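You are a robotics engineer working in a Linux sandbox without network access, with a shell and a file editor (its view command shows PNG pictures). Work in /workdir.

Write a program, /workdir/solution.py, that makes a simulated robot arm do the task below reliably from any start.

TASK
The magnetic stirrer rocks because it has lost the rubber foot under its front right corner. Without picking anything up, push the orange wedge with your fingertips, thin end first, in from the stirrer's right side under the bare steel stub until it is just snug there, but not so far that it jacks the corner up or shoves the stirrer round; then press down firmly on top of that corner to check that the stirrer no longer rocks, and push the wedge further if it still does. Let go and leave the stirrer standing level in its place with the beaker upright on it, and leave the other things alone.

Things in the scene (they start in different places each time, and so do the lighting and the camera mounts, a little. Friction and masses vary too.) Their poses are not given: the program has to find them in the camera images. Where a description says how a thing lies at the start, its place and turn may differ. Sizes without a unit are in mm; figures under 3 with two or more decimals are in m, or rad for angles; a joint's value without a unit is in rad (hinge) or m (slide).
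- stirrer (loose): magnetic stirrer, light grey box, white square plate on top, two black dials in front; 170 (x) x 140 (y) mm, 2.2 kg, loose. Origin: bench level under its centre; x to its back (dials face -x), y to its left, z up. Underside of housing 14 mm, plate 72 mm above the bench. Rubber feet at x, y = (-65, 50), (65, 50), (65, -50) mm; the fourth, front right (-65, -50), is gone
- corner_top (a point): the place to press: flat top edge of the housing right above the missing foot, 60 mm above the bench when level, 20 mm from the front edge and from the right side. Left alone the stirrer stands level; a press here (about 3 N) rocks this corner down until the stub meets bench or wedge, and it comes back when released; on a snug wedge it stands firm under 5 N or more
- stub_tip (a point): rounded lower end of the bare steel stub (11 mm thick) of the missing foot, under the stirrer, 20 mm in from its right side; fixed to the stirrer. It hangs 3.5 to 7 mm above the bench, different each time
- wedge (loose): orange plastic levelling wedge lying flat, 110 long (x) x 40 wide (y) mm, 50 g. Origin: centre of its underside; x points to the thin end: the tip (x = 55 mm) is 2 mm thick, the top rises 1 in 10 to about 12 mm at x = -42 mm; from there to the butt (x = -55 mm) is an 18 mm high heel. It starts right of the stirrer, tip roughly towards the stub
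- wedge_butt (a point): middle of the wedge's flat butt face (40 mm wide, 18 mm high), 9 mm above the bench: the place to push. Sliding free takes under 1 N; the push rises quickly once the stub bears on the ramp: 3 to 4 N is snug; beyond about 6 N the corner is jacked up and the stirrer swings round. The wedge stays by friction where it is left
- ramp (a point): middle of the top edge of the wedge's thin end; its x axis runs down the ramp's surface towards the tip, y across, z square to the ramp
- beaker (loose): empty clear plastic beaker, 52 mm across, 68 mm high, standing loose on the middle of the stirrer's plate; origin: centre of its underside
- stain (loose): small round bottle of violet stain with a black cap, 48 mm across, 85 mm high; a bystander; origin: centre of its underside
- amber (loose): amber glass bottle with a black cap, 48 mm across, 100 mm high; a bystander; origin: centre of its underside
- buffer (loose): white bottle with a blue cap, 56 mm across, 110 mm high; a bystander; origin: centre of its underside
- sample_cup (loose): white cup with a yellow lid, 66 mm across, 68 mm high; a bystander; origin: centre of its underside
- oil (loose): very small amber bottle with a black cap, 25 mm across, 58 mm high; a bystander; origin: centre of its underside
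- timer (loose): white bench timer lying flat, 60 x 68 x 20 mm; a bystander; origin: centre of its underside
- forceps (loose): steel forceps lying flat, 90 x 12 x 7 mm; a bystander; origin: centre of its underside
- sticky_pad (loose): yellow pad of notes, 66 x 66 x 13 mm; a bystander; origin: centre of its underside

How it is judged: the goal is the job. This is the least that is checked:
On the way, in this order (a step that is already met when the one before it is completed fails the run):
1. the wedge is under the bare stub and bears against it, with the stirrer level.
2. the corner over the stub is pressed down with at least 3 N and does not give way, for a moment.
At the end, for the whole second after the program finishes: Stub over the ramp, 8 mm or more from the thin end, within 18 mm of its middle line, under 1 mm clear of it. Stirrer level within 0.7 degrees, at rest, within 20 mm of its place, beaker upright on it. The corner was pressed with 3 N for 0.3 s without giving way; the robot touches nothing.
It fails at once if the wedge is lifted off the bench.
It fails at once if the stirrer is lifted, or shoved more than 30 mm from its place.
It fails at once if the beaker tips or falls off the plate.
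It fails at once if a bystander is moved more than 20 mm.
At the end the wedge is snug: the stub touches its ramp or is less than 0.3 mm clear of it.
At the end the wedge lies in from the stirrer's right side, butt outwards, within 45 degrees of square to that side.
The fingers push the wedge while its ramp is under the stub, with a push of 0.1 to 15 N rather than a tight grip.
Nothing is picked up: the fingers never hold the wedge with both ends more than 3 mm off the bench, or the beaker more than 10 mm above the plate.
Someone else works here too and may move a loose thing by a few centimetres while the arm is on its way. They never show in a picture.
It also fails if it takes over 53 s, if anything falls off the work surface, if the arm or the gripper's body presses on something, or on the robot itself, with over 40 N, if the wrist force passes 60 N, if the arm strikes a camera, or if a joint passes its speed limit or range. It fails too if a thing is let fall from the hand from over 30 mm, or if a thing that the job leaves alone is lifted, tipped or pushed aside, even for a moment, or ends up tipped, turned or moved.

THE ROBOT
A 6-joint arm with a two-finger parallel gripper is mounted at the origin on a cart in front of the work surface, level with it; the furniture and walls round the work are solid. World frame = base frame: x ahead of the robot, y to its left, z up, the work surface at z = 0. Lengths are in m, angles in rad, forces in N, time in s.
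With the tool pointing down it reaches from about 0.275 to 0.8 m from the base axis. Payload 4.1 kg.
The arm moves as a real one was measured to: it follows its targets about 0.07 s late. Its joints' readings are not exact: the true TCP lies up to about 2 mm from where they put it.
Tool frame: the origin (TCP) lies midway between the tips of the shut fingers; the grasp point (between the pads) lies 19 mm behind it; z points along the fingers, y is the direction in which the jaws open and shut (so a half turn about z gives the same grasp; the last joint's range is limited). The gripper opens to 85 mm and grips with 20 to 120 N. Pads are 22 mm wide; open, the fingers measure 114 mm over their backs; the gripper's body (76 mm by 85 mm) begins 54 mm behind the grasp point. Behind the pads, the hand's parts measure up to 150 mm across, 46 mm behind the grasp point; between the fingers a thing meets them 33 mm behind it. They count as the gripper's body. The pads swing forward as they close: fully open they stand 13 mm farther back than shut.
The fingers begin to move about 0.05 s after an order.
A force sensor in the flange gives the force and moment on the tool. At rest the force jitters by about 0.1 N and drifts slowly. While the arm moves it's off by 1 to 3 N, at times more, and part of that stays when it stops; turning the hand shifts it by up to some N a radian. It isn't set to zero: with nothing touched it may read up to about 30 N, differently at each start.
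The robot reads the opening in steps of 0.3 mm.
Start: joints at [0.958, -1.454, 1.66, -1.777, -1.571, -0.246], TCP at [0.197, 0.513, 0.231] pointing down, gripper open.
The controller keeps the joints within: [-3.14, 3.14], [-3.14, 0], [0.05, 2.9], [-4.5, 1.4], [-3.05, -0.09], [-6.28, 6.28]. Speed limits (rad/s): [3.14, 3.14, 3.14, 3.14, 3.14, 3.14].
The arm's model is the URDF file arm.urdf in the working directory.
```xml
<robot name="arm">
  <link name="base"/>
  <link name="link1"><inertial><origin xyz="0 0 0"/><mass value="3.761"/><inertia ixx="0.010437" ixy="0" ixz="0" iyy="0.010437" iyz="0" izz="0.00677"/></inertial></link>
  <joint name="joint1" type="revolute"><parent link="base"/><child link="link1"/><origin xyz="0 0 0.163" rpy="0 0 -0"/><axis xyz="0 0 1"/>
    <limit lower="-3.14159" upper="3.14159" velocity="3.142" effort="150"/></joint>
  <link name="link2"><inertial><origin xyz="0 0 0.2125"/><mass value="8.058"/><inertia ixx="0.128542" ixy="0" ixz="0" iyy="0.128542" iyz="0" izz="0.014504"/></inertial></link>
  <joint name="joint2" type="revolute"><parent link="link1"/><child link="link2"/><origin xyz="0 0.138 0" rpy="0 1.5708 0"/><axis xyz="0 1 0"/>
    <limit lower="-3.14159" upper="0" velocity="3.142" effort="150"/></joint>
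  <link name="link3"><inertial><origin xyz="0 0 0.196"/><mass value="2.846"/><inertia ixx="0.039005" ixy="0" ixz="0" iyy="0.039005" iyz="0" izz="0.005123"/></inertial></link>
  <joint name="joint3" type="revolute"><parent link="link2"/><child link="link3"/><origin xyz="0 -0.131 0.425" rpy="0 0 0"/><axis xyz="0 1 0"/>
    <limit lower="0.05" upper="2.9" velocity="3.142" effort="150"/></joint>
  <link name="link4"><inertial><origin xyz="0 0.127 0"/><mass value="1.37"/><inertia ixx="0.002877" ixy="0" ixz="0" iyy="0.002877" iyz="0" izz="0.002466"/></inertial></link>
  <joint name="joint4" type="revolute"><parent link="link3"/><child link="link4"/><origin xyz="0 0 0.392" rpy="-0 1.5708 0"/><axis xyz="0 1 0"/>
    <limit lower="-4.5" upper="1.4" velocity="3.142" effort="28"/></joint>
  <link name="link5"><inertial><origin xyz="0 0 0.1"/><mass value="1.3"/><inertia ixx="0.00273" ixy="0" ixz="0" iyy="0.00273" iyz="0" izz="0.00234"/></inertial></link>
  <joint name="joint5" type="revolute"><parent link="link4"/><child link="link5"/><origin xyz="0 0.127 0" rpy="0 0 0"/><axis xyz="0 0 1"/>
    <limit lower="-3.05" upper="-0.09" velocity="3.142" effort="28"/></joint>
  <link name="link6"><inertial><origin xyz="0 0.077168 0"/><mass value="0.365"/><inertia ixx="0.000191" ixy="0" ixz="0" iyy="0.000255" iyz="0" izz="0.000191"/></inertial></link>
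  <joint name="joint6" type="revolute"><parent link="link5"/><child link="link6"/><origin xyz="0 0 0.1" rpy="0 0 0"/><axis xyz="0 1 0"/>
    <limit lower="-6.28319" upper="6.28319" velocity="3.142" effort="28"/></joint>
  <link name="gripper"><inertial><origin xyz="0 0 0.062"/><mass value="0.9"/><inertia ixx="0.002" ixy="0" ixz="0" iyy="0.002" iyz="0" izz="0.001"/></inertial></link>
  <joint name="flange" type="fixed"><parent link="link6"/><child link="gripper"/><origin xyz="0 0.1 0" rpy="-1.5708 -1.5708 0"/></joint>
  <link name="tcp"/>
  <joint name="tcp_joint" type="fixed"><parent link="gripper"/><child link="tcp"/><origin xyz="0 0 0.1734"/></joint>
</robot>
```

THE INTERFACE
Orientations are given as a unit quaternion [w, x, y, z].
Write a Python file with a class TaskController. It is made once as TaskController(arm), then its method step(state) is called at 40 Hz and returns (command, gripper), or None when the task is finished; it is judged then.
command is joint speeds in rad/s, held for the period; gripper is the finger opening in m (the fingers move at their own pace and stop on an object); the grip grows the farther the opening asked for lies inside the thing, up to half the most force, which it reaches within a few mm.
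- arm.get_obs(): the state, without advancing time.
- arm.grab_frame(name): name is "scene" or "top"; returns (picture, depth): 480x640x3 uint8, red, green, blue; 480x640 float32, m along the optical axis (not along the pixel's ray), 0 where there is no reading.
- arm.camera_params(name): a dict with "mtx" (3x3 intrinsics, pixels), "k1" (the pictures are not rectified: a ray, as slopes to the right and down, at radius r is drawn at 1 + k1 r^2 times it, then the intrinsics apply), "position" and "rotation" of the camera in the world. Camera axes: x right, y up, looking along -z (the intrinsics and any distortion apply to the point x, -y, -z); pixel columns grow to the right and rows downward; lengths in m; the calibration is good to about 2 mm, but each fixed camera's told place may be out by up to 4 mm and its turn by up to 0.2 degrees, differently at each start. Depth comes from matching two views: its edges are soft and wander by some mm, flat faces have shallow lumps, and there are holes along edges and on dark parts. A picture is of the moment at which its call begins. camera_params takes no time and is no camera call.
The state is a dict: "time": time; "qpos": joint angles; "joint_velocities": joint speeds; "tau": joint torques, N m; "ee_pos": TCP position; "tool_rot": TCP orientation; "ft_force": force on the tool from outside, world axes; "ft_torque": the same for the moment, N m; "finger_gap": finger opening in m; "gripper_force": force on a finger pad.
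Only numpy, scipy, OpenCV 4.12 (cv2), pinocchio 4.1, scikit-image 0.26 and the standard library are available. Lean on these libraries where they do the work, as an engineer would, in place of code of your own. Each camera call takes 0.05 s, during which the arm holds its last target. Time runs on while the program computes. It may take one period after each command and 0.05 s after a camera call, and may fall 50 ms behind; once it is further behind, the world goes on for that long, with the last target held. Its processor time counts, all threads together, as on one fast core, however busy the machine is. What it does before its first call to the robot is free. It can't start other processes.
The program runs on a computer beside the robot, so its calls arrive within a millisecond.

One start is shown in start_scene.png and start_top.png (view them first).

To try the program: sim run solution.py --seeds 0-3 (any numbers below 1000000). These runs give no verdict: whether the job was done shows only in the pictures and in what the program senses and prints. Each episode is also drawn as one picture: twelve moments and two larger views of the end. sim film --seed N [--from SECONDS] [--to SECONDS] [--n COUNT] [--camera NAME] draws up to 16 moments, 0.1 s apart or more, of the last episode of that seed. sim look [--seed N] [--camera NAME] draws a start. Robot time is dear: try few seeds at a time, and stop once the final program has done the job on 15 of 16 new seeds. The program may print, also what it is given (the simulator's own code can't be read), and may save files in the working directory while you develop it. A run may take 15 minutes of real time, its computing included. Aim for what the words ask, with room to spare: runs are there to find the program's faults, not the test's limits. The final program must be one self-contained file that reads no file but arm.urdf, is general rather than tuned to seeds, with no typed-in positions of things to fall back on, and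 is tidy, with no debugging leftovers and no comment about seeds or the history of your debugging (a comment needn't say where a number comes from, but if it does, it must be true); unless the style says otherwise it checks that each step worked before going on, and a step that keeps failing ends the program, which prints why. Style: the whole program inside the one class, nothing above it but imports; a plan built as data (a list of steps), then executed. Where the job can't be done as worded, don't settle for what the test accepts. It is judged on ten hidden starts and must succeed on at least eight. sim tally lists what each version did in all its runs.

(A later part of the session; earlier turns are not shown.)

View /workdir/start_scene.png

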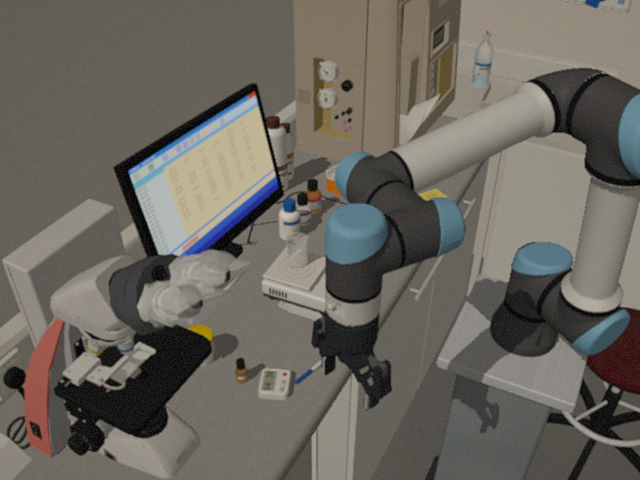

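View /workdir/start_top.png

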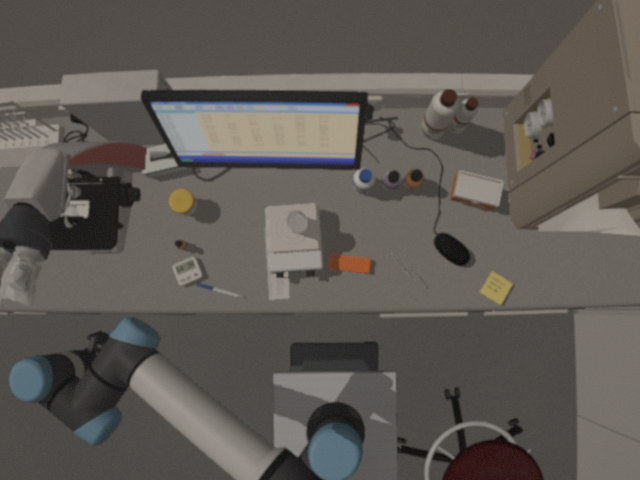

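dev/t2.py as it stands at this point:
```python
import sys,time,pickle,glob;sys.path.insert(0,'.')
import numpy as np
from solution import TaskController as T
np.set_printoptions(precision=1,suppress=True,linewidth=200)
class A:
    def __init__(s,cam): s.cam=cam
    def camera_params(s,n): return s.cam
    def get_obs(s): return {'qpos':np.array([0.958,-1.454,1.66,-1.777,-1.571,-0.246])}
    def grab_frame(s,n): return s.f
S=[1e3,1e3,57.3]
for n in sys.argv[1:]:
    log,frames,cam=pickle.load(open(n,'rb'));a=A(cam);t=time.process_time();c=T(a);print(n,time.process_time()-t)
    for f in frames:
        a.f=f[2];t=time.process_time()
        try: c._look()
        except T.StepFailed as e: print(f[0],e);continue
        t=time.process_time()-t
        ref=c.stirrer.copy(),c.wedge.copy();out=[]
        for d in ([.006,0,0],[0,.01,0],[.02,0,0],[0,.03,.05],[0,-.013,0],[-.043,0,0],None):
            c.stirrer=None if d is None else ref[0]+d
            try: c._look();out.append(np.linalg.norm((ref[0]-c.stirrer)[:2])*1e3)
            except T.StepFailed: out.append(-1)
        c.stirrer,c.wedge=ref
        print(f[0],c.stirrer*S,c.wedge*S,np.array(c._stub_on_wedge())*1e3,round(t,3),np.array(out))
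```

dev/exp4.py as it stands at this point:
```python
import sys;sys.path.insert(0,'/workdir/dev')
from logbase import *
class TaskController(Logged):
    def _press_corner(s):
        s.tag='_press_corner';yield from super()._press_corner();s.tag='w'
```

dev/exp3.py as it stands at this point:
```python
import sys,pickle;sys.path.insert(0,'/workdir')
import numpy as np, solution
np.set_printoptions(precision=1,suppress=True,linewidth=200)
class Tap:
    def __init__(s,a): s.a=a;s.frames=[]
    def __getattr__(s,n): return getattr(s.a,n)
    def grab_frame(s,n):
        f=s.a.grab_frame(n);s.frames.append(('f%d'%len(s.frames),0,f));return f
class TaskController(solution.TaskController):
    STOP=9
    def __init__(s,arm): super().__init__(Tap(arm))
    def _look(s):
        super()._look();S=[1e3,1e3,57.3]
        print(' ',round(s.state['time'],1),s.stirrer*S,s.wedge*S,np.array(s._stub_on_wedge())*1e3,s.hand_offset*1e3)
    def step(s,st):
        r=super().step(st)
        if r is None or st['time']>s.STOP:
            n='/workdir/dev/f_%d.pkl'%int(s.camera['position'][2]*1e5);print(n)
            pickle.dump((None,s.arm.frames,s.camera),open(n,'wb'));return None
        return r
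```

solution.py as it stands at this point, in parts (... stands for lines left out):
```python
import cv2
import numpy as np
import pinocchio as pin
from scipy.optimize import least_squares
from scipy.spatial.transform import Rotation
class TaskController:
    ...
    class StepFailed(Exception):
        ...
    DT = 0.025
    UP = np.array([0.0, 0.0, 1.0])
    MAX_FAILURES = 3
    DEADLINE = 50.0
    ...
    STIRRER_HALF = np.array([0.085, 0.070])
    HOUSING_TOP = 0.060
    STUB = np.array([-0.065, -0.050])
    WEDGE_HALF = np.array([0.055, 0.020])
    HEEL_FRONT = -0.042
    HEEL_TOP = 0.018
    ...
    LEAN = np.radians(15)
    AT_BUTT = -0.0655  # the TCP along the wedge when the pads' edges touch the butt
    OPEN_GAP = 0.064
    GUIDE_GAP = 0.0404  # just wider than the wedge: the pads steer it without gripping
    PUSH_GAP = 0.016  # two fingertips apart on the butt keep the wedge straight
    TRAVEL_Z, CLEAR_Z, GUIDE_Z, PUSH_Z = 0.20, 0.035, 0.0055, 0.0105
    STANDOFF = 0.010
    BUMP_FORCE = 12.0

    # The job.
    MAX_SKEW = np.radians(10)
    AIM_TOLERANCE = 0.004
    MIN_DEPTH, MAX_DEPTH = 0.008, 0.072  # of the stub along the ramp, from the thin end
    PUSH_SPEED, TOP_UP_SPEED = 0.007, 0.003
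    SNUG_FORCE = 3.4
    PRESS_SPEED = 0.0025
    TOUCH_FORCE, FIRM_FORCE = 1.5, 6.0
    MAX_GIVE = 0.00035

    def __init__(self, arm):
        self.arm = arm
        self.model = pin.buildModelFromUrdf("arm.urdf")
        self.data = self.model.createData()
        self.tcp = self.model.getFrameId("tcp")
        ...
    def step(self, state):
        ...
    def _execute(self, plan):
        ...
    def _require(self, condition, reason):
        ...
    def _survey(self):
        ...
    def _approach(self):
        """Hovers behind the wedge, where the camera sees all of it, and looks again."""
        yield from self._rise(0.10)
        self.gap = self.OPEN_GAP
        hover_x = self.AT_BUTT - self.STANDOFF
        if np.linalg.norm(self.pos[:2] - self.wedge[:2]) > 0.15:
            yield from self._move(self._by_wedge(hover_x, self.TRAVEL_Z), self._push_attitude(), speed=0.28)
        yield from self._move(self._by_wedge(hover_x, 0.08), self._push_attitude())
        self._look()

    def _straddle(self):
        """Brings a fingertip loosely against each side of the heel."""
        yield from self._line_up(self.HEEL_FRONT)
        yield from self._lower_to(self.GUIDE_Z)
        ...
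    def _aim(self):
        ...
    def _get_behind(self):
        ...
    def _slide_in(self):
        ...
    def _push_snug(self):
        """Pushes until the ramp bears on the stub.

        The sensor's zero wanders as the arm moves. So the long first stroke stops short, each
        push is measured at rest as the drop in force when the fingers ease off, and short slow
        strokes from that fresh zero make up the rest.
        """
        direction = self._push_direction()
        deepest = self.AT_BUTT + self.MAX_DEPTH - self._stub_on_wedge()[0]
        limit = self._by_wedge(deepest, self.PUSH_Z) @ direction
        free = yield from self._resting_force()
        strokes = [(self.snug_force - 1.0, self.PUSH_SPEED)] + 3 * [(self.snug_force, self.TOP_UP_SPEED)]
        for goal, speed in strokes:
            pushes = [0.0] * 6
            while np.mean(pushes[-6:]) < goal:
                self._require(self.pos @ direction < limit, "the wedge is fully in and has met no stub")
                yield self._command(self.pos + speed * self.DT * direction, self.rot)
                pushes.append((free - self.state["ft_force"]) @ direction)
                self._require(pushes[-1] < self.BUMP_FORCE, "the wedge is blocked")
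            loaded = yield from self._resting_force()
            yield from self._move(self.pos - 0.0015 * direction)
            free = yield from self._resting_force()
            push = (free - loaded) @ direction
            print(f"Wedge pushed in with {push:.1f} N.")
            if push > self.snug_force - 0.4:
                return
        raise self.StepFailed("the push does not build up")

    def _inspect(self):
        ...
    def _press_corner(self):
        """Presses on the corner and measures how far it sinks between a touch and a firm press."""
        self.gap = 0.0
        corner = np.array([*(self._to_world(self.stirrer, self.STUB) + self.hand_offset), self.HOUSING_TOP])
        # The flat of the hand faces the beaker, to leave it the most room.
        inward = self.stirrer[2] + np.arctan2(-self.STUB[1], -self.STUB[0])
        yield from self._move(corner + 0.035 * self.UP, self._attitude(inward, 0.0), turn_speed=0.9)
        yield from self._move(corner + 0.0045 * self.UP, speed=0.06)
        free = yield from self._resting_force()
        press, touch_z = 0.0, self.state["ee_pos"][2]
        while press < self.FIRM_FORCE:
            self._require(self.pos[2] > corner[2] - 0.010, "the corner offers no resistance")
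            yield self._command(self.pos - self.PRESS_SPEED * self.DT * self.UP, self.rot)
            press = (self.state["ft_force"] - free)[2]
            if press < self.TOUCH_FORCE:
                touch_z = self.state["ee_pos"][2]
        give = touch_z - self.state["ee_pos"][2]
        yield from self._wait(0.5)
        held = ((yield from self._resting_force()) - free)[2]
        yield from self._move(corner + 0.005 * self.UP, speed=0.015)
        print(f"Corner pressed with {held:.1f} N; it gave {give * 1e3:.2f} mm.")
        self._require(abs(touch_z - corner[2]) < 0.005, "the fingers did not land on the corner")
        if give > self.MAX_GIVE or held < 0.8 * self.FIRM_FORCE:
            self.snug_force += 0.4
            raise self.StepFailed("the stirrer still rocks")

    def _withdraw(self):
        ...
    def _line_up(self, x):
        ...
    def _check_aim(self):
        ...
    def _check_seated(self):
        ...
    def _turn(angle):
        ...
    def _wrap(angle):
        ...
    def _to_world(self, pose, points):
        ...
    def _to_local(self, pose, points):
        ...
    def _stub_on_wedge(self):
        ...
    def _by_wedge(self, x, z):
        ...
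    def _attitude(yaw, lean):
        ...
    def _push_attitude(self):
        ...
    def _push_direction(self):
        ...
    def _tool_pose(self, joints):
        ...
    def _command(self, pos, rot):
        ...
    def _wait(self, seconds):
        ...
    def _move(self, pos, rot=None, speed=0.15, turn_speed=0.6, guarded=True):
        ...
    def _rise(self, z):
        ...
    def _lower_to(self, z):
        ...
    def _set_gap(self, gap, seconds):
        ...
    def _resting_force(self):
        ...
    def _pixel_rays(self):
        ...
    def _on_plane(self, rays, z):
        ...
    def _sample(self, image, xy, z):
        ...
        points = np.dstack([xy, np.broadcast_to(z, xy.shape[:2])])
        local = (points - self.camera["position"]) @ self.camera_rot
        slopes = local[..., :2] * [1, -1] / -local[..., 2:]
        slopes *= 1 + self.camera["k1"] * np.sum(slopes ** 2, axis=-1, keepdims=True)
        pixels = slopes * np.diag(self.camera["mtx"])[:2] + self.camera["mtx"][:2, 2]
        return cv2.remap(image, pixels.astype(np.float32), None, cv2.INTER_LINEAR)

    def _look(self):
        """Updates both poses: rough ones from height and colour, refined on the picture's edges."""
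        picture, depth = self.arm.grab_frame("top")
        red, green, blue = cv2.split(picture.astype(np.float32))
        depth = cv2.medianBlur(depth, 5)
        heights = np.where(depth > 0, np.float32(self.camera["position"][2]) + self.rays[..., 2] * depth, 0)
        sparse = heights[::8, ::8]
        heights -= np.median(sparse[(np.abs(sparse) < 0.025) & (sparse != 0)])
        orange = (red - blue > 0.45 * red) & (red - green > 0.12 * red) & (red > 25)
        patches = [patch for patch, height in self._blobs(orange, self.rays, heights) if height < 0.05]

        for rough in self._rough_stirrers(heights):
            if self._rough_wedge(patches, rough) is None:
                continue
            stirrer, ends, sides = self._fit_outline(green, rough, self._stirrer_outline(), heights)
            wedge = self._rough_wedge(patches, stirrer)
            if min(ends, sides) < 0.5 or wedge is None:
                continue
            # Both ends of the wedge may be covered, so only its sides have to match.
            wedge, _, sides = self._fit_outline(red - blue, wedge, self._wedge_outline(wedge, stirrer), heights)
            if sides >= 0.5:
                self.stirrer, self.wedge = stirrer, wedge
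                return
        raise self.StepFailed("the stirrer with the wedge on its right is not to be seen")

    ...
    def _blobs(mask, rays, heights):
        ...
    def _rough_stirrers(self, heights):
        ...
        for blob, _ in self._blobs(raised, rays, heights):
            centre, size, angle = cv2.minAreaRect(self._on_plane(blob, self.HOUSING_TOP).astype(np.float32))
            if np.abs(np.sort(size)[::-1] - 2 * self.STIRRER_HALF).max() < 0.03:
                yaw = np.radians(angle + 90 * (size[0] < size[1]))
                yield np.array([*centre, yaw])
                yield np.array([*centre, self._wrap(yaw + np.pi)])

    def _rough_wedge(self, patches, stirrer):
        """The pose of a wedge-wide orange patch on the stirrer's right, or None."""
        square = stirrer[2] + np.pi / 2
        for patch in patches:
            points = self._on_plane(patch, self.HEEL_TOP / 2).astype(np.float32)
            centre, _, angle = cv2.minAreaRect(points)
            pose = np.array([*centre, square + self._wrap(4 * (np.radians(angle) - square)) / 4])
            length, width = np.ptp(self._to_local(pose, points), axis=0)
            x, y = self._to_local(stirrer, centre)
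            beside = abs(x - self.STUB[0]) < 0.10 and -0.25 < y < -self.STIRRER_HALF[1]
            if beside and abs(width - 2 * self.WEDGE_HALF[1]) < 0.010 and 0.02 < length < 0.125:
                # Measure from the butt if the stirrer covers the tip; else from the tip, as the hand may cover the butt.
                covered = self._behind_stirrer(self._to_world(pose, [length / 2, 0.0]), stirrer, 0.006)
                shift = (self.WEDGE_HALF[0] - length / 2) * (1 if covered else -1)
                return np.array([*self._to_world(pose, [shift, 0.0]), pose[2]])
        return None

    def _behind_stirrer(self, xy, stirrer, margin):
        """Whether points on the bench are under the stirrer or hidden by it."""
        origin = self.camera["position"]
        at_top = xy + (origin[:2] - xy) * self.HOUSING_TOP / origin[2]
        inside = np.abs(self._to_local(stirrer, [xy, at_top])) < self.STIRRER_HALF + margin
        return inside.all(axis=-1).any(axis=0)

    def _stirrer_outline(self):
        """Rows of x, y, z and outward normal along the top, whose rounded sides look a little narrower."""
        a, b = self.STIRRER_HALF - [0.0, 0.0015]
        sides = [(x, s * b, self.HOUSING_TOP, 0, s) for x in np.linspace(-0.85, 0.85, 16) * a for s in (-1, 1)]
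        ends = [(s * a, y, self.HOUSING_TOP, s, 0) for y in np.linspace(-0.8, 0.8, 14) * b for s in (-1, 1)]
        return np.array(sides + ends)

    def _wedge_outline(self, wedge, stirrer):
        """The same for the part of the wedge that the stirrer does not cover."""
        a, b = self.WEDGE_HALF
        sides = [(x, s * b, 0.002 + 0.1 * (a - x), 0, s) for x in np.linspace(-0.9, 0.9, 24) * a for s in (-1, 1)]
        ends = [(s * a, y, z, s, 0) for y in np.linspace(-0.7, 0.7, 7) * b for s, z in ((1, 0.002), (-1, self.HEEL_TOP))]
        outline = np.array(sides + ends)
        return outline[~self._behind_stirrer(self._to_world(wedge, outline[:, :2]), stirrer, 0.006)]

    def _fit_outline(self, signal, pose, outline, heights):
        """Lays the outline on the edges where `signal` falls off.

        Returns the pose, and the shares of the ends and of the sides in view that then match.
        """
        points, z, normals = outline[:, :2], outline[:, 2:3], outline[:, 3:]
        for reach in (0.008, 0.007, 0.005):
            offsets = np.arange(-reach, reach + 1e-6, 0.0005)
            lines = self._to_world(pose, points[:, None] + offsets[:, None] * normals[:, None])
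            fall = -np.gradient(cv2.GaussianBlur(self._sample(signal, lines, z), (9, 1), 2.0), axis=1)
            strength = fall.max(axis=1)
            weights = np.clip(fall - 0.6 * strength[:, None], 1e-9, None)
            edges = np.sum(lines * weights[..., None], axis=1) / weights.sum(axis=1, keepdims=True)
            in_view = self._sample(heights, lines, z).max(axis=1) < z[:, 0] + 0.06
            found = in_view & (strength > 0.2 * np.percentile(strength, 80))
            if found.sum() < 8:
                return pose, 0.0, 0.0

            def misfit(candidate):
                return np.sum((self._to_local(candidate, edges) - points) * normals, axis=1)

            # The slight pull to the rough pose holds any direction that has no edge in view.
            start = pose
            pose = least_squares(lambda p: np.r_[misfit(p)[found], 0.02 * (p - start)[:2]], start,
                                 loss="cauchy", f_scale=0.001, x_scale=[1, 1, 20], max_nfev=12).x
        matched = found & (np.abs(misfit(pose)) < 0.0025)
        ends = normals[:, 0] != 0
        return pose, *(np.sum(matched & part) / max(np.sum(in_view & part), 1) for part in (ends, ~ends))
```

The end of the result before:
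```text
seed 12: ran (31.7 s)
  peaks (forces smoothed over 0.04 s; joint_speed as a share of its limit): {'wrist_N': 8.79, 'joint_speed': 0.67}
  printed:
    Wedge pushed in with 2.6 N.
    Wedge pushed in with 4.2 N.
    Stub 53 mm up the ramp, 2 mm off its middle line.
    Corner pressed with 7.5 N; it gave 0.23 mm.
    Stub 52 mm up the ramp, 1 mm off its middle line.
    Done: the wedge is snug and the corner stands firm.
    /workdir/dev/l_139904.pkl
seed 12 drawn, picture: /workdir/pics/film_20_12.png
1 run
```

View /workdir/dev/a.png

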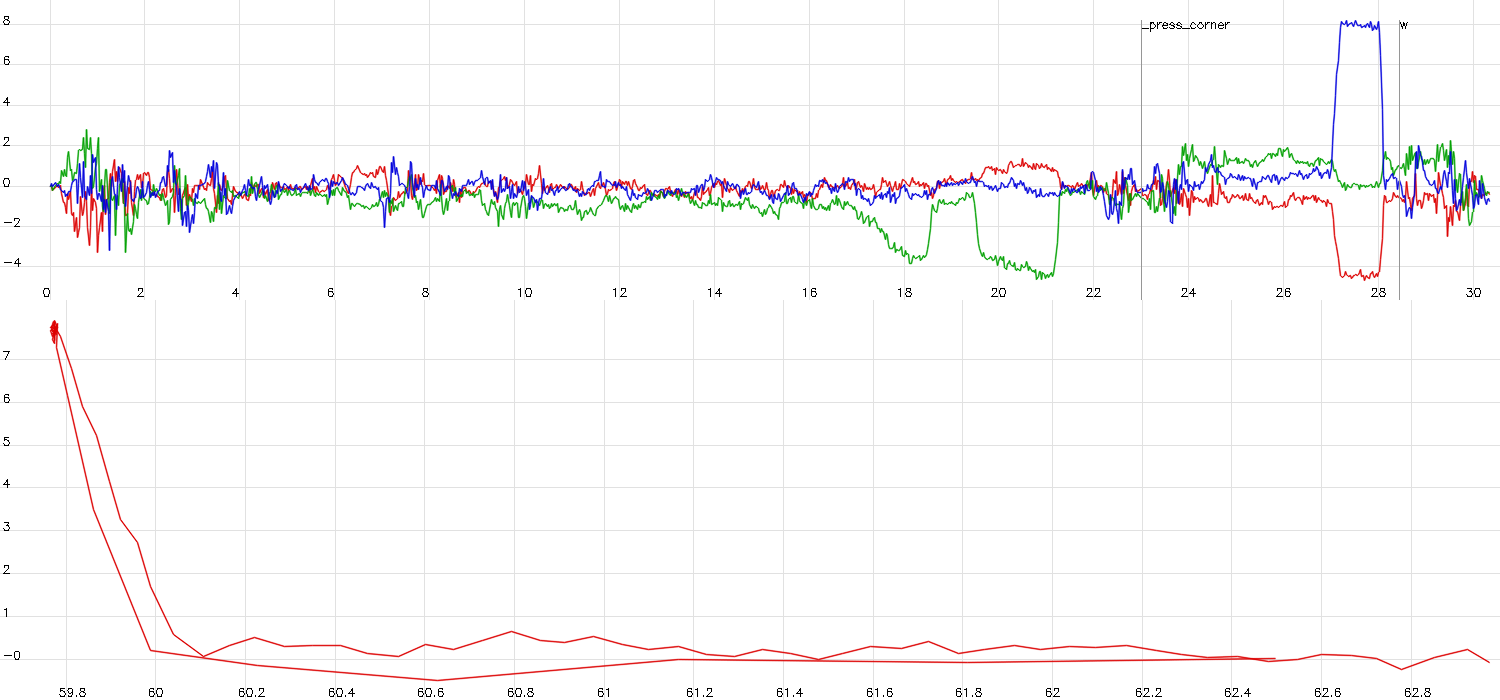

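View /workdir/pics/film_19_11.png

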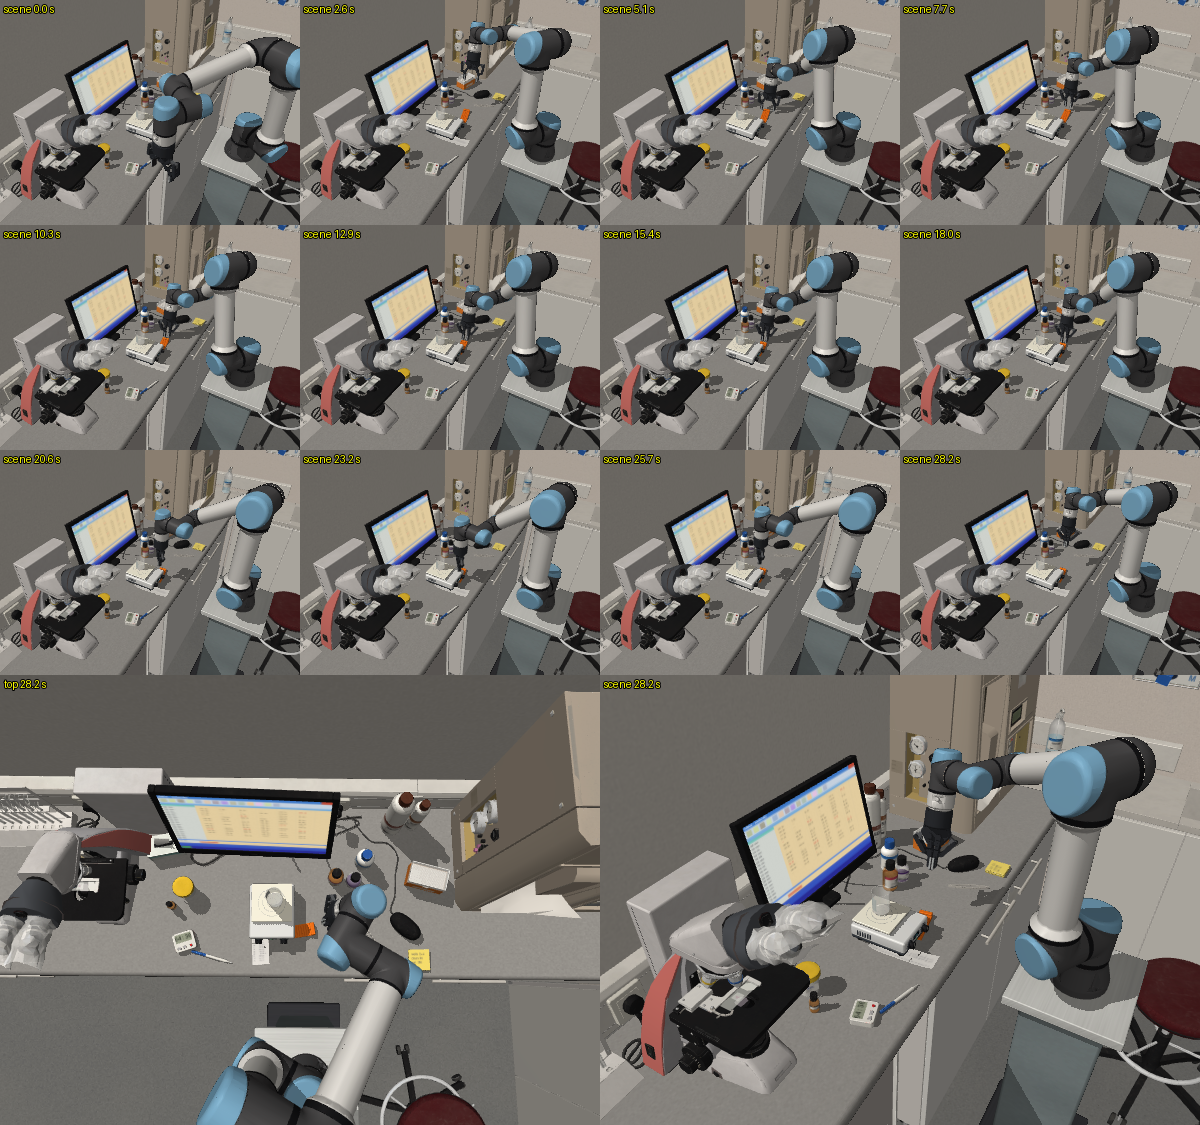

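```bash
cd /workdir; python3 - <<'E'
s=open('solution.py').read()
def rep(a,b):
    global s
    assert s.count(a)==1,a
    s=s.replace(a,b)
def between(a,b,new):
    global s
    i=s.index(a);j=s.index(b,i);s=s[:i]+new+s[j:]
rep("SNUG_FORCE = 3.4","SNUG_FORCE = 3.2")
rep("self.snug_force - 1.0","self.snug_force - 0.9")
rep("push > self.snug_force - 0.4","push > self.snug_force - 0.2")
rep("MAX_GIVE = 0.00035","MAX_GIVE = 0.0003")
between("        press, touch_z = 0.0","        yield from self._wait(0.5)",'''        curve = [(0.0, self.state["ee_pos"][2])]
        while curve[-1][0] < self.FIRM_FORCE:
            self._require(self.pos[2] > corner[2] - 0.010, "the corner offers no resistance")
            yield self._command(self.pos - self.PRESS_SPEED * self.DT * self.UP, self.rot)
            press = (self.state["ft_force"] - free)[2]
            if press < self.TOUCH_FORCE:
                curve.clear()
            curve.append((press, self.state["ee_pos"][2]))
        presses, levels = np.transpose(curve)
        touch_z, firm_z = np.interp([self.TOUCH_FORCE, self.FIRM_FORCE], np.maximum.accumulate(presses), levels)
        give = touch_z - firm_z
''')
rep('''        yield from self._move(self._by_wedge(hover_x, 0.08), self._push_attitude())
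        self._look()
''','''        yield from self._move(self._by_wedge(hover_x, 0.08), self._push_attitude())
        expected = self.wedge
        self._look()
        shift = np.linalg.norm((self.wedge - expected)[:2])
        if shift > 0.005:
            print(f"The wedge has been moved by {shift * 1e3:.0f} mm.")
''')
open('solution.py','w').write(s)
E
cat > dev/exp5.py <<'E'
import sys;sys.path.insert(0,'/workdir/dev')
from exp3 import TaskController as B, np
import pinocchio as pin
class TaskController(B):
    STOP=52.4
    first=True
    def _straddle(s):
        if s.first:   # stand-in for the other person: displace the wedge, then forget about it
            s.first=False;old=s.wedge.copy()
            yield from super()._straddle()
            sg=1 if s.stirrer[1]<.15 else -1
            yield from s._move(s.pos+[.032*sg,0,0],pin.exp3(np.array([0,0,-.25*sg]))@s.rot,speed=.04)
            yield from s._rise(.08);s.gap=s.OPEN_GAP
            s.wedge=old;s.hand_offset=np.zeros(2);print('displaced')
        yield from super()._straddle()
E
cat > dev/exp6.py <<'E'
import sys;sys.path.insert(0,'/workdir/dev')
from exp3 import TaskController as B, np
class TaskController(B):
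    STOP=52.4
    first=True
    def _push_snug(s):
        if s.first:
            s.first=False
            yield from s._move(s.pos+.022*s._push_direction(),speed=.005)
        else: yield from super()._push_snug()
E
sim run dev/exp5.py --seeds 13-14; sim run dev/exp6.py --seeds 10
```

```text
seed 13: ran (32.72 s, 0.05 s of it while the program computed)
  peaks (forces smoothed over 0.04 s; joint_speed as a share of its limit): {'wrist_N': 8.3, 'joint_speed': 0.76}
  printed:
      0.1 [523.4 241.2   5.7] [486.2  91.1 105.4] [-41.5  -3.2] [0. 0.]
      3.3 [523.4 241.2   5.6] [486.2  91.  105.4] [-41.7  -3.3] [0. 0.]
      4.0 [523.4 241.2   5.6] [486.4  90.5 105.3] [-42.2  -3.1] [0. 0.]
      5.8 [523.4 241.2   5.6] [487.7  91.2 107.5] [-41.8  -5.2] [0. 0.]
    displaced
      8.5 [523.4 241.2   5.7] [448.5  88.3 118.4] [-22.9 -59.3] [0. 0.]
      9.1 [523.4 241.1   5.7] [448.5  88.3 118.4] [-22.8 -59.4] [0. 0.]
      10.9 [523.4 241.2   5.6] [449.5  89.2 120.6] [-20.3 -61. ] [0. 0.]
      12.9 [523.4 241.1   5.7] [469.7  95.3  92. ] [-34.7   2.9] [-2.6 -1.5]
      14.4 [523.4 241.1   5.7] [469.7  95.7  92. ] [-34.4   2.8] [-2.6 -1.5]
      16.8 [523.4 241.2   5.6] [469.3 125.8  91.5] [-4.4  4.1] [-2.6 -1.5]
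    Wedge pushed in with 2.3 N.
    Wedge pushed in with 3.6 N.
      24.2 [523.6 241.5   5.7] [468.7 147.1  91.6] [16.7  3.8] [-2.7  2.4]
    Stub 17 mm up the ramp, 4 mm off its middle line.
    Corner pressed with 7.7 N; it gave 0.16 mm.
      31.4 [523.6 241.5   5.6] [468.6 147.6  91.7] [17.2  3.7] [-2.7  2.4]
    Stub 17 mm up the ramp, 4 mm off its middle line.
    Done: the wedge is snug and the corner stands firm.
    /workdir/dev/f_137458.pkl
seed 14: ran (33.05 s)
  peaks (forces smoothed over 0.04 s; joint_speed as a share of its limit): {'wrist_N': 8.52, 'joint_speed': 0.7}
  printed:
      0.1 [530.  101.1   3. ] [461.  -44.8  86.9] [-37.9  -1.7] [0. 0.]
      3.6 [530.1 101.    3.1] [460.9 -44.8  86.8] [-37.6  -1.7] [0. 0.]
      4.3 [530.1 101.1   3. ] [460.9 -44.5  86.8] [-37.6  -1.7] [0. 0.]
      6.1 [530. 101.   3.] [460.6 -44.9  86.4] [-37.9  -1.4] [0. 0.]
    displaced
      8.8 [530.  101.1   3. ] [500.3 -46.   73.3] [-25.4  58.1] [0. 0.]
      9.4 [530.  101.1   3.1] [500.3 -45.9  73.2] [-25.2  58.2] [0. 0.]
      11.2 [530.1 101.1   3. ] [499.7 -45.4  72.5] [-24.1  58.5] [0. 0.]
      13.1 [530.  101.1   3.1] [482.4 -43.2  97.8] [-37.   2.] [ 1.3 -0.4]
      14.6 [530.1 101.1   3.1] [482.3 -43.2  97.3] [-37.    2.7] [ 1.3 -0.4]
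      17.1 [530.1 100.9   3.2] [476.7  -4.2  97.5] [2.7 2. ] [ 1.3 -0.4]
    Wedge pushed in with 3.0 N.
    Wedge pushed in with 3.5 N.
      24.3 [530.3 100.8   3.6] [473.7  17.2  97.6] [25.   1.2] [ 1.7 -2.8]
    Stub 25 mm up the ramp, 1 mm off its middle line.
    Corner pressed with 7.7 N; it gave 0.17 mm.
      31.7 [530.3 100.7   3.7] [473.8  17.1  98.3] [25.   0.9] [ 1.7 -2.8]
    Stub 25 mm up the ramp, 1 mm off its middle line.
    Done: the wedge is snug and the corner stands firm.
    /workdir/dev/f_136660.pkl
seed 13 drawn, picture: /workdir/pics/film_22_13.png
seed 14 drawn, picture: /workdir/pics/film_22_14.png
2 run
seed 10: ran (46.58 s)
  peaks (forces smoothed over 0.04 s; joint_speed as a share of its limit): {'wrist_N': 8.99, 'joint_speed': 0.7}
  printed:
      0.1 [510.9 191.5  11.6] [483.5  44.7 100.4] [-33.   10.6] [0. 0.]
      3.4 [510.8 191.5  11.6] [483.5  44.8 100.4] [-33.1  10.6] [0. 0.]
      4.1 [510.8 191.5  11.6] [483.6  44.6 100.5] [-33.3  10.4] [0. 0.]
      5.8 [510.9 191.5  11.7] [484.2  44.8 101.4] [-33.2   9.6] [0. 0.]
      6.3 [510.8 191.5  11.5] [483.3  44.6 102.8] [-33.6   6.8] [-1.4 -0.3]
      6.7 [510.8 191.5  11.6] [481.3  44.1 105.6] [-33.7   0.2] [-1.4 -0.3]
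      8.2 [510.8 191.5  11.6] [481.1  44.3 105.6] [-33.5   0.1] [-1.4 -0.3]
      10.5 [510.8 191.5  11.6] [472.8  76.6 105. ] [-0.   1.4] [-1.4 -0.3]
      16.2 [510.8 191.6  11.5] [466.8  98.  105.2] [22.  1.] [-1.4 -0.4]
    Stub 22 mm up the ramp, 1 mm off its middle line.
    Corner pressed with 6.3 N; it gave 0.60 mm.
    'press corner' failed: the stirrer still rocks.
      25.3 [510.8 191.6  11.5] [466.7  98.1 105.4] [22.   0.9] [-1.4 -0.4]
    Wedge pushed in with 3.2 N.
    Wedge pushed in with 2.8 N.
    Wedge pushed in with 3.9 N.
      37.9 [511.  191.8  11.7] [458.4 127.  106.4] [52.2  0. ] [-1.4 -0.4]
    Stub 52 mm up the ramp, 0 mm off its middle line.
    Corner pressed with 7.8 N; it gave 0.17 mm.
      45.2 [511.  191.8  11.7] [459.2 127.5 105.1] [52.5  1.1] [-1.4 -0.4]
    Stub 52 mm up the ramp, 1 mm off its middle line.
    Done: the wedge is snug and the corner stands firm.
    /workdir/dev/f_139961.pkl
seed 10 drawn, picture: /workdir/pics/film_23_10.png
1 run
```

```bash
cd /workdir; sed -n 1,300p solution.py; awk 'length>120' solution.py
```

```text
import cv2
import numpy as np
import pinocchio as pin
from scipy.optimize import least_squares
from scipy.spatial.transform import Rotation


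class TaskController:
    """Pushes the wedge under the stirrer's bare stub, then presses the corner to check it.

    The top camera gives the poses (x, y, yaw) of stirrer and wedge on the bench; the force
    sensor tells when the wedge is snug and whether the corner gives way. Every action is a
    generator that yields one (joint speeds, finger opening) per control period.
    """

    class StepFailed(Exception):
        """A step's check did not pass; the message says why."""

    DT = 0.025
    UP = np.array([0.0, 0.0, 1.0])
    MAX_FAILURES = 3
    DEADLINE = 50.0

    # The things, in their own frames.
    STIRRER_HALF = np.array([0.085, 0.070])
    HOUSING_TOP = 0.060
    STUB = np.array([-0.065, -0.050])
    WEDGE_HALF = np.array([0.055, 0.020])
    HEEL_FRONT = -0.042
    HEEL_TOP = 0.018

    # The hand. It leans back from the wedge, which keeps it off the stirrer and out of the view.
    LEAN = np.radians(15)
    AT_BUTT = -0.0655  # the TCP along the wedge when the pads' edges touch the butt
    OPEN_GAP = 0.064
    GUIDE_GAP = 0.0404  # just wider than the wedge: the pads steer it without gripping
    PUSH_GAP = 0.016  # two fingertips apart on the butt keep the wedge straight
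    TRAVEL_Z, CLEAR_Z, GUIDE_Z, PUSH_Z = 0.20, 0.035, 0.0055, 0.0105
    STANDOFF = 0.010
    BUMP_FORCE = 12.0

    # The job.
    MAX_SKEW = np.radians(10)
    AIM_TOLERANCE = 0.004
    MIN_DEPTH, MAX_DEPTH = 0.008, 0.072  # of the stub along the ramp, from the thin end
    PUSH_SPEED, TOP_UP_SPEED = 0.007, 0.003
    SNUG_FORCE = 3.2
    PRESS_SPEED = 0.0025
    TOUCH_FORCE, FIRM_FORCE = 1.5, 6.0
    MAX_GIVE = 0.0003

    def __init__(self, arm):
        self.arm = arm
        self.model = pin.buildModelFromUrdf("arm.urdf")
        self.data = self.model.createData()
        self.tcp = self.model.getFrameId("tcp")

        self.camera = arm.camera_params("top")
        self.camera_rot = Rotation.from_quat(np.roll(self.camera["rotation"], -1)).as_matrix()
        self.rays = self._pixel_rays()

        self.state = arm.get_obs()
        self.joints = np.array(self.state["qpos"])
        self.pos, self.rot = self._tool_pose(self.joints)
        self.gap = self.OPEN_GAP

        self.stirrer = self.wedge = None
        self.hand_offset = np.zeros(2)  # a place as the arm has it, less the same as the camera has it
        self.snug_force = self.SNUG_FORCE

        # Each step: its name, its action, and the step to resume from if its check fails.
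        plan = [
            ("survey", self._survey, "survey"),
            ("approach", self._approach, "approach"),
            ("straddle", self._straddle, "approach"),
            ("aim", self._aim, "approach"),
            ("get behind", self._get_behind, "approach"),
            ("slide in", self._slide_in, "approach"),
            ("push snug", self._push_snug, "get behind"),
            ("inspect", self._inspect, "approach"),
            ("press corner", self._press_corner, "get behind"),
            ("withdraw", self._withdraw, "approach"),
        ]
        self.commands = self._execute(plan)

    def step(self, state):
        self.state = state
        return next(self.commands, None)

    def _execute(self, plan):
        names = [name for name, _, _ in plan]
        failures = dict.fromkeys(names, 0)
        index, trouble = 0, None
        while index < len(plan) and trouble is None:
            name, action, resume = plan[index]
            try:
                for command in action():
                    yield command
                    if self.state["time"] > self.DEADLINE:
                        trouble = f"time ran out during '{name}'"
                        break
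                index += 1
            except self.StepFailed as reason:
                print(f"'{name}' failed: {reason}.")
                failures[name] += 1
                if failures[name] == self.MAX_FAILURES:
                    trouble = f"'{name}' keeps failing"
                index = names.index(resume)
        print(f"Giving up: {trouble}." if trouble else "Done: the wedge is snug and the corner stands firm.")
        yield from self._rise(0.10)

    def _require(self, condition, reason):
        if not condition:
            raise self.StepFailed(reason)

    # ------------------------------------------------------------------ steps

    def _survey(self):
        yield from self._wait(0.05)
        self._look()

    def _approach(self):
        """Hovers behind the wedge, where the camera sees all of it, and looks again."""
        yield from self._rise(0.10)
        self.gap = self.OPEN_GAP
        hover_x = self.AT_BUTT - self.STANDOFF
        if np.linalg.norm(self.pos[:2] - self.wedge[:2]) > 0.15:
            yield from self._move(self._by_wedge(hover_x, self.TRAVEL_Z), self._push_attitude(), speed=0.28)
        yield from self._move(self._by_wedge(hover_x, 0.08), self._push_attitude())
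        expected = self.wedge
        self._look()
        shift = np.linalg.norm((self.wedge - expected)[:2])
        if shift > 0.005:
            print(f"The wedge has been moved by {shift * 1e3:.0f} mm.")

    def _straddle(self):
        """Brings a fingertip loosely against each side of the heel."""
        yield from self._line_up(self.HEEL_FRONT)
        yield from self._lower_to(self.GUIDE_Z)
        yield from self._set_gap(self.GUIDE_GAP, 0.6)
        self._require(self.state["finger_gap"] < self.GUIDE_GAP + 0.002, "the fingers are blocked")
        self._look()
        along, sideways = self._to_local(self.wedge, self.pos[:2]) - [self.HEEL_FRONT, 0.0]
        self._require(max(abs(along), abs(sideways)) < 0.014, "the heel is not between the fingers")
        # The wedge is now centred in the hand, so what the camera shows to one side is its own error.
        self.hand_offset = self._turn(self.wedge[2]) @ [0.0, sideways]

    def _aim(self):
        """Nudges the wedge along the bench until its middle line runs through the stub."""
        for _ in range(4):
            stub = self._to_world(self.stirrer, self.STUB)
            heel = self._to_world(self.wedge, [self.HEEL_FRONT, 0.0])
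            forward, left = (stub - heel) @ self._turn(self.stirrer[2] + np.pi / 2)
            skew = np.clip(np.arctan2(left, forward), -self.MAX_SKEW, self.MAX_SKEW)
            line = np.array([*stub, self.stirrer[2] + np.pi / 2 + skew])
            turn = self._wrap(line[2] - self.wedge[2])
            if abs(self._stub_on_wedge()[1]) < self.AIM_TOLERANCE and abs(turn) < np.radians(4):
                return
            shift = self._to_world(line, [self._to_local(line, heel)[0], 0.0]) - heel
            yield from self._move(self.pos + [*shift, 0.0], pin.exp3(turn * self.UP) @ self.rot,
                                  speed=0.04, turn_speed=0.25)
            self._look()
        raise self.StepFailed("the wedge does not come into line with the stub")

    def _get_behind(self):
        """Sets the fingertips down just behind the butt."""
        yield from self._rise(self.CLEAR_Z)
        self.gap = self.PUSH_GAP
        if self.pos[2] > self.HOUSING_TOP:
            yield from self._rise(0.095)
            yield from self._move(self._by_wedge(self.AT_BUTT - self.STANDOFF, self.pos[2]), self._push_attitude())
        yield from self._line_up(self.AT_BUTT - self.STANDOFF)
        self._check_aim()
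        yield from self._lower_to(self.PUSH_Z)

    def _slide_in(self):
        """Pushes the wedge freely until its thin end is at the stub."""
        free_run = -self._stub_on_wedge()[0]
        if free_run < self.STANDOFF:
            return
        direction = self._push_direction()
        yield from self._move(self.pos + (self.STANDOFF + free_run) * direction, speed=0.03)
        self._look()
        # The fingers are now on the butt, which shows the camera's error along the wedge.
        error = (self.pos - self._by_wedge(self.AT_BUTT, self.PUSH_Z)) @ direction
        self._require(abs(error) < 0.012, "the wedge did not go with the fingers")
        self.hand_offset = self.hand_offset + error * direction[:2]
        self._check_aim()

    def _push_snug(self):
        """Pushes until the ramp bears on the stub.

        The sensor's zero wanders as the arm moves. So the long first stroke stops short, each
        push is measured at rest as the drop in force when the fingers ease off, and short slow
        strokes from that fresh zero make up the rest.
        """
        direction = self._push_direction()
        deepest = self.AT_BUTT + self.MAX_DEPTH - self._stub_on_wedge()[0]
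        limit = self._by_wedge(deepest, self.PUSH_Z) @ direction
        free = yield from self._resting_force()
        strokes = [(self.snug_force - 0.9, self.PUSH_SPEED)] + 3 * [(self.snug_force, self.TOP_UP_SPEED)]
        for goal, speed in strokes:
            pushes = [0.0] * 6
            while np.mean(pushes[-6:]) < goal:
                self._require(self.pos @ direction < limit, "the wedge is fully in and has met no stub")
                yield self._command(self.pos + speed * self.DT * direction, self.rot)
                pushes.append((free - self.state["ft_force"]) @ direction)
                self._require(pushes[-1] < self.BUMP_FORCE, "the wedge is blocked")
            loaded = yield from self._resting_force()
            yield from self._move(self.pos - 0.0015 * direction)
            free = yield from self._resting_force()
            push = (free - loaded) @ direction
            print(f"Wedge pushed in with {push:.1f} N.")
            if push > self.snug_force - 0.2:
                return
        raise self.StepFailed("the push does not build up")

    def _inspect(self):
        """Lifts the fingers off and checks that the ramp is under the stub and the stirrer in place."""
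        before = self.stirrer
        yield from self._rise(0.095)
        self._look()
        self._require(np.linalg.norm((self.stirrer - before)[:2]) < 0.010, "the stirrer has shifted")
        self._check_seated()

    def _press_corner(self):
        """Presses on the corner and measures how far it sinks between a touch and a firm press."""
        self.gap = 0.0
        corner = np.array([*(self._to_world(self.stirrer, self.STUB) + self.hand_offset), self.HOUSING_TOP])
        # The flat of the hand faces the beaker, to leave it the most room.
        inward = self.stirrer[2] + np.arctan2(-self.STUB[1], -self.STUB[0])
        yield from self._move(corner + 0.035 * self.UP, self._attitude(inward, 0.0), turn_speed=0.9)
        yield from self._move(corner + 0.0045 * self.UP, speed=0.06)
        free = yield from self._resting_force()
        curve = [(0.0, self.state["ee_pos"][2])]
        while curve[-1][0] < self.FIRM_FORCE:
            self._require(self.pos[2] > corner[2] - 0.010, "the corner offers no resistance")
            yield self._command(self.pos - self.PRESS_SPEED * self.DT * self.UP, self.rot)
            press = (self.state["ft_force"] - free)[2]
            if press < self.TOUCH_FORCE:
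                curve.clear()
            curve.append((press, self.state["ee_pos"][2]))
        presses, levels = np.transpose(curve)
        touch_z, firm_z = np.interp([self.TOUCH_FORCE, self.FIRM_FORCE], np.maximum.accumulate(presses), levels)
        give = touch_z - firm_z
        yield from self._wait(0.5)
        held = ((yield from self._resting_force()) - free)[2]
        yield from self._move(corner + 0.005 * self.UP, speed=0.015)
        print(f"Corner pressed with {held:.1f} N; it gave {give * 1e3:.2f} mm.")
        self._require(abs(touch_z - corner[2]) < 0.005, "the fingers did not land on the corner")
        if give > self.MAX_GIVE or held < 0.8 * self.FIRM_FORCE:
            self.snug_force += 0.4
            raise self.StepFailed("the stirrer still rocks")

    def _withdraw(self):
        """Takes the hand out of the view and has a last look."""
        yield from self._rise(0.11)
        yield from self._move(self._by_wedge(-0.08, 0.15), self._push_attitude(), turn_speed=0.9)
        self._look()
        self._check_seated()

    def _line_up(self, x):
        """Brings the fingertips just above the place x on the wedge's middle line, following it if it is moved."""
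        for _ in range(3):
            yaw = self.wedge[2]
            yield from self._move(self._by_wedge(x, self.CLEAR_Z), self._push_attitude())
            self._look()
            miss = np.linalg.norm(self._by_wedge(x, self.CLEAR_Z) - self.pos)
            if miss < 0.004 and abs(self._wrap(self.wedge[2] - yaw)) < np.radians(3):
                return
        raise self.StepFailed("the wedge does not stay where it was seen")

    def _check_aim(self):
        sideways = abs(self._stub_on_wedge()[1])
        self._require(sideways < 0.010, f"the wedge points {sideways * 1e3:.0f} mm wide of the stub")

    def _check_seated(self):
        depth, sideways = self._stub_on_wedge()
        print(f"Stub {depth * 1e3:.0f} mm up the ramp, {sideways * 1e3:.0f} mm off its middle line.")
        self._require(depth > self.MIN_DEPTH and abs(sideways) < 0.014, "the stub is not over the ramp")

    # --------------------------------------------------------------- geometry

    @staticmethod
    def _turn(angle):
        return np.array([[np.cos(angle), -np.sin(angle)], [np.sin(angle), np.cos(angle)]])

    @staticmethod
    def _wrap(angle):
        return (angle + np.pi) % (2 * np.pi) - np.pi

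    def _to_world(self, pose, points):
        return np.asarray(points) @ self._turn(pose[2]).T + pose[:2]

    def _to_local(self, pose, points):
        return (np.asarray(points) - pose[:2]) @ self._turn(pose[2])

    def _stub_on_wedge(self):
        """How far the stub is up the ramp from the thin end, and how far left of the middle line."""
        x, y = self._to_local(self.wedge, self._to_world(self.stirrer, self.STUB))
                # Measure from the butt if the stirrer covers the tip; else from the tip, as the hand may cover the butt.
        ends = [(s * a, y, z, s, 0) for y in np.linspace(-0.7, 0.7, 7) * b for s, z in ((1, 0.002), (-1, self.HEEL_TOP))]
```

```bash
cd /workdir; python3 - <<'E'
s=open('solution.py').read()
def rep(a,b,n=1):
    global s
    assert s.count(a)==n,a
    s=s.replace(a,b)
def between(a,b,new):
    global s
    i=s.index(a);j=s.index(b,i);s=s[:i]+new+s[j:]
rep('''        self._look()
        along, sideways''','''        self._look(butt_hidden=True)
        along, sideways''')
rep('''turn_speed=0.25)
            self._look()''','''turn_speed=0.25)
            self._look(butt_hidden=True)''')
rep('''            self._look()
            miss''','''            self._look(butt_hidden=x > self.AT_BUTT)
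            miss''')
rep("def _look(self):","def _look(self, butt_hidden=False):")
rep("self._rough_wedge(patches, rough)","self._rough_wedge(patches, rough, butt_hidden)")
rep("wedge = self._rough_wedge(patches, stirrer)","wedge = self._rough_wedge(patches, stirrer, butt_hidden)")
rep("def _rough_wedge(self, patches, stirrer):","def _rough_wedge(self, patches, stirrer, butt_hidden):")
rep("            wedge, _, sides = self._fit_outline(red - blue, wedge, self._wedge_outline(wedge, stirrer), heights)\n",
"""            outline = self._wedge_outline(wedge, stirrer, butt_hidden)
            wedge, _, sides = self._fit_outline(red - blue, wedge, outline, heights)
""")
between("                # Measure from the butt if","                return np.array([*self._to_world(pose, [shift",'''                # Along its length, place it by the tip, else by the butt, else where it last was.
                if not self._behind_stirrer(self._to_world(pose, [length / 2, 0.0]), stirrer):
                    shift = length / 2 - self.WEDGE_HALF[0]
                elif not butt_hidden:
                    shift = self.WEDGE_HALF[0] - length / 2
                else:
                    heel = self._to_world(self.wedge, [self.HEEL_FRONT, 0.0])
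                    shift = self._to_local(pose, heel)[0] - self.HEEL_FRONT
''')
rep("def _behind_stirrer(self, xy, stirrer, margin):","def _behind_stirrer(self, xy, stirrer):")
rep("are under the stirrer or hidden by it.","are under the stirrer, hidden by it or blurred into its edge.")
rep("self.STIRRER_HALF + margin","self.STIRRER_HALF + 0.006")
between("    def _wedge_outline","    def _fit_outline",'''    def _wedge_outline(self, wedge, stirrer, butt_hidden):
        """The same for the part of the wedge that is not covered."""
        a, b = self.WEDGE_HALF
        across = np.linspace(-0.7, 0.7, 7) * b
        sides = [(x, s * b, 0.002 + 0.1 * (a - x), 0, s) for x in np.linspace(-0.9, 0.9, 24) * a for s in (-1, 1)]
        tip = [(a, y, 0.002, 1, 0) for y in across]
        butt = [] if butt_hidden else [(-a, y, self.HEEL_TOP, -1, 0) for y in across]
        outline = np.array(sides + tip + butt)
        return outline[~self._behind_stirrer(self._to_world(wedge, outline[:, :2]), stirrer)]

''')
rep("        points, z, normals = outline","""        if len(outline) < 8:
            return pose, 0.0, 0.0
        points, z, normals = outline""")
open('solution.py','w').write(s)
E
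sed -i 's/def _look(s):/def _look(s,**k):/;s/super()._look();/super()._look(**k);/' dev/exp3.py
cat > dev/exp7.py <<'E'
import sys;sys.path.insert(0,'/workdir/dev')
from exp3 import TaskController as B, np
class TaskController(B):
    STOP=52.4
    first=True
    def _approach(s):
        yield from super()._approach()
        if s.first:
            s.first=False;old=s.wedge.copy();s.gap=s.PUSH_GAP
            yield from s._line_up(s.AT_BUTT-.01);yield from s._lower_to(s.PUSH_Z)
            yield from s._move(s.pos+.045*s._push_direction(),speed=.04)
            s.wedge=old;print('displaced')
            yield from super()._approach()
E
python3 dev/t2.py dev/e_139629.pkl | tail -3; sim run dev/exp7.py --seeds 8
```

```text
fast [507.9  50.4   4. ] [455.2 -60.1  95.1] [-1.6  3.7] 0.024 [0.  0.1 0.  0.  0.  0.  0. ]
hold [507.8  51.2   3.7] [451.  -16.6  95.5] [40.8  3.5] 0.022 [0.  1.2 0.  0.  0.5 0.  0. ]
back [507.8  51.2   3.6] [450.7 -16.8  95.9] [40.5  3.1] 0.023 [0.  1.2 0.  0.  0.  0.  0. ]
seed 8: ran (36.53 s)
  peaks (forces smoothed over 0.04 s; joint_speed as a share of its limit): {'wrist_N': 9.3, 'joint_speed': 0.71}
  printed:
      0.1 [543.4 265.3  11.7] [507.6 103.7  92.2] [-45.1  13.8] [0. 0.]
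      3.2 [543.4 265.3  11.7] [507.6 103.6  92.1] [-45.1  14. ] [0. 0.]
      3.9 [543.3 265.4  11.7] [507.6 103.6  92.1] [-45.2  14.2] [0. 0.]
    displaced
      7.7 [543.4 265.3  11.8] [507.8 136.5  91. ] [-11.7  16.6] [0. 0.]
    The wedge has been moved by 33 mm.
      8.6 [543.3 265.3  11.8] [507.7 136.5  90.4] [-11.6  17.4] [0. 0.]
      10.3 [543.4 265.2  11.8] [507.8 136.5  90.7] [-11.7  17. ] [0. 0.]
      11.1 [543.3 265.3  11.8] [503.  136.2  96.8] [-12.9   5. ] [0.2 0. ]
      11.5 [543.4 265.3  11.8] [500.1 135.8 102.1] [-12.9  -4.1] [0.2 0. ]
      11.9 [543.4 265.3  11.8] [500.1 135.8 101.8] [-13.   -3.9] [0.2 0. ]
      13.3 [543.4 265.3  11.8] [500.8 135.8 100. ] [-13.2  -1. ] [0.2 0. ]
      15.0 [543.3 265.3  11.8] [497.5 145.9 101.4] [-2.6 -3.9] [0.2 0. ]
    Wedge pushed in with 2.3 N.
    Wedge pushed in with 3.0 N.
    Wedge pushed in with 3.1 N.
      27.9 [543.5 265.6  11.8] [487.6 194.9 101.5] [47.2 -4.1] [-0.4  2.7]
    Stub 47 mm up the ramp, -4 mm off its middle line.
    Corner pressed with 7.6 N; it gave 0.14 mm.
      35.2 [543.6 265.6  11.7] [487.5 194.8 101.5] [47.  -4.2] [-0.4  2.7]
    Stub 47 mm up the ramp, -4 mm off its middle line.
    Done: the wedge is snug and the corner stands firm.
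    /workdir/dev/f_138644.pkl
seed 8 drawn, picture: /workdir/pics/film_24_8.png
1 run
```

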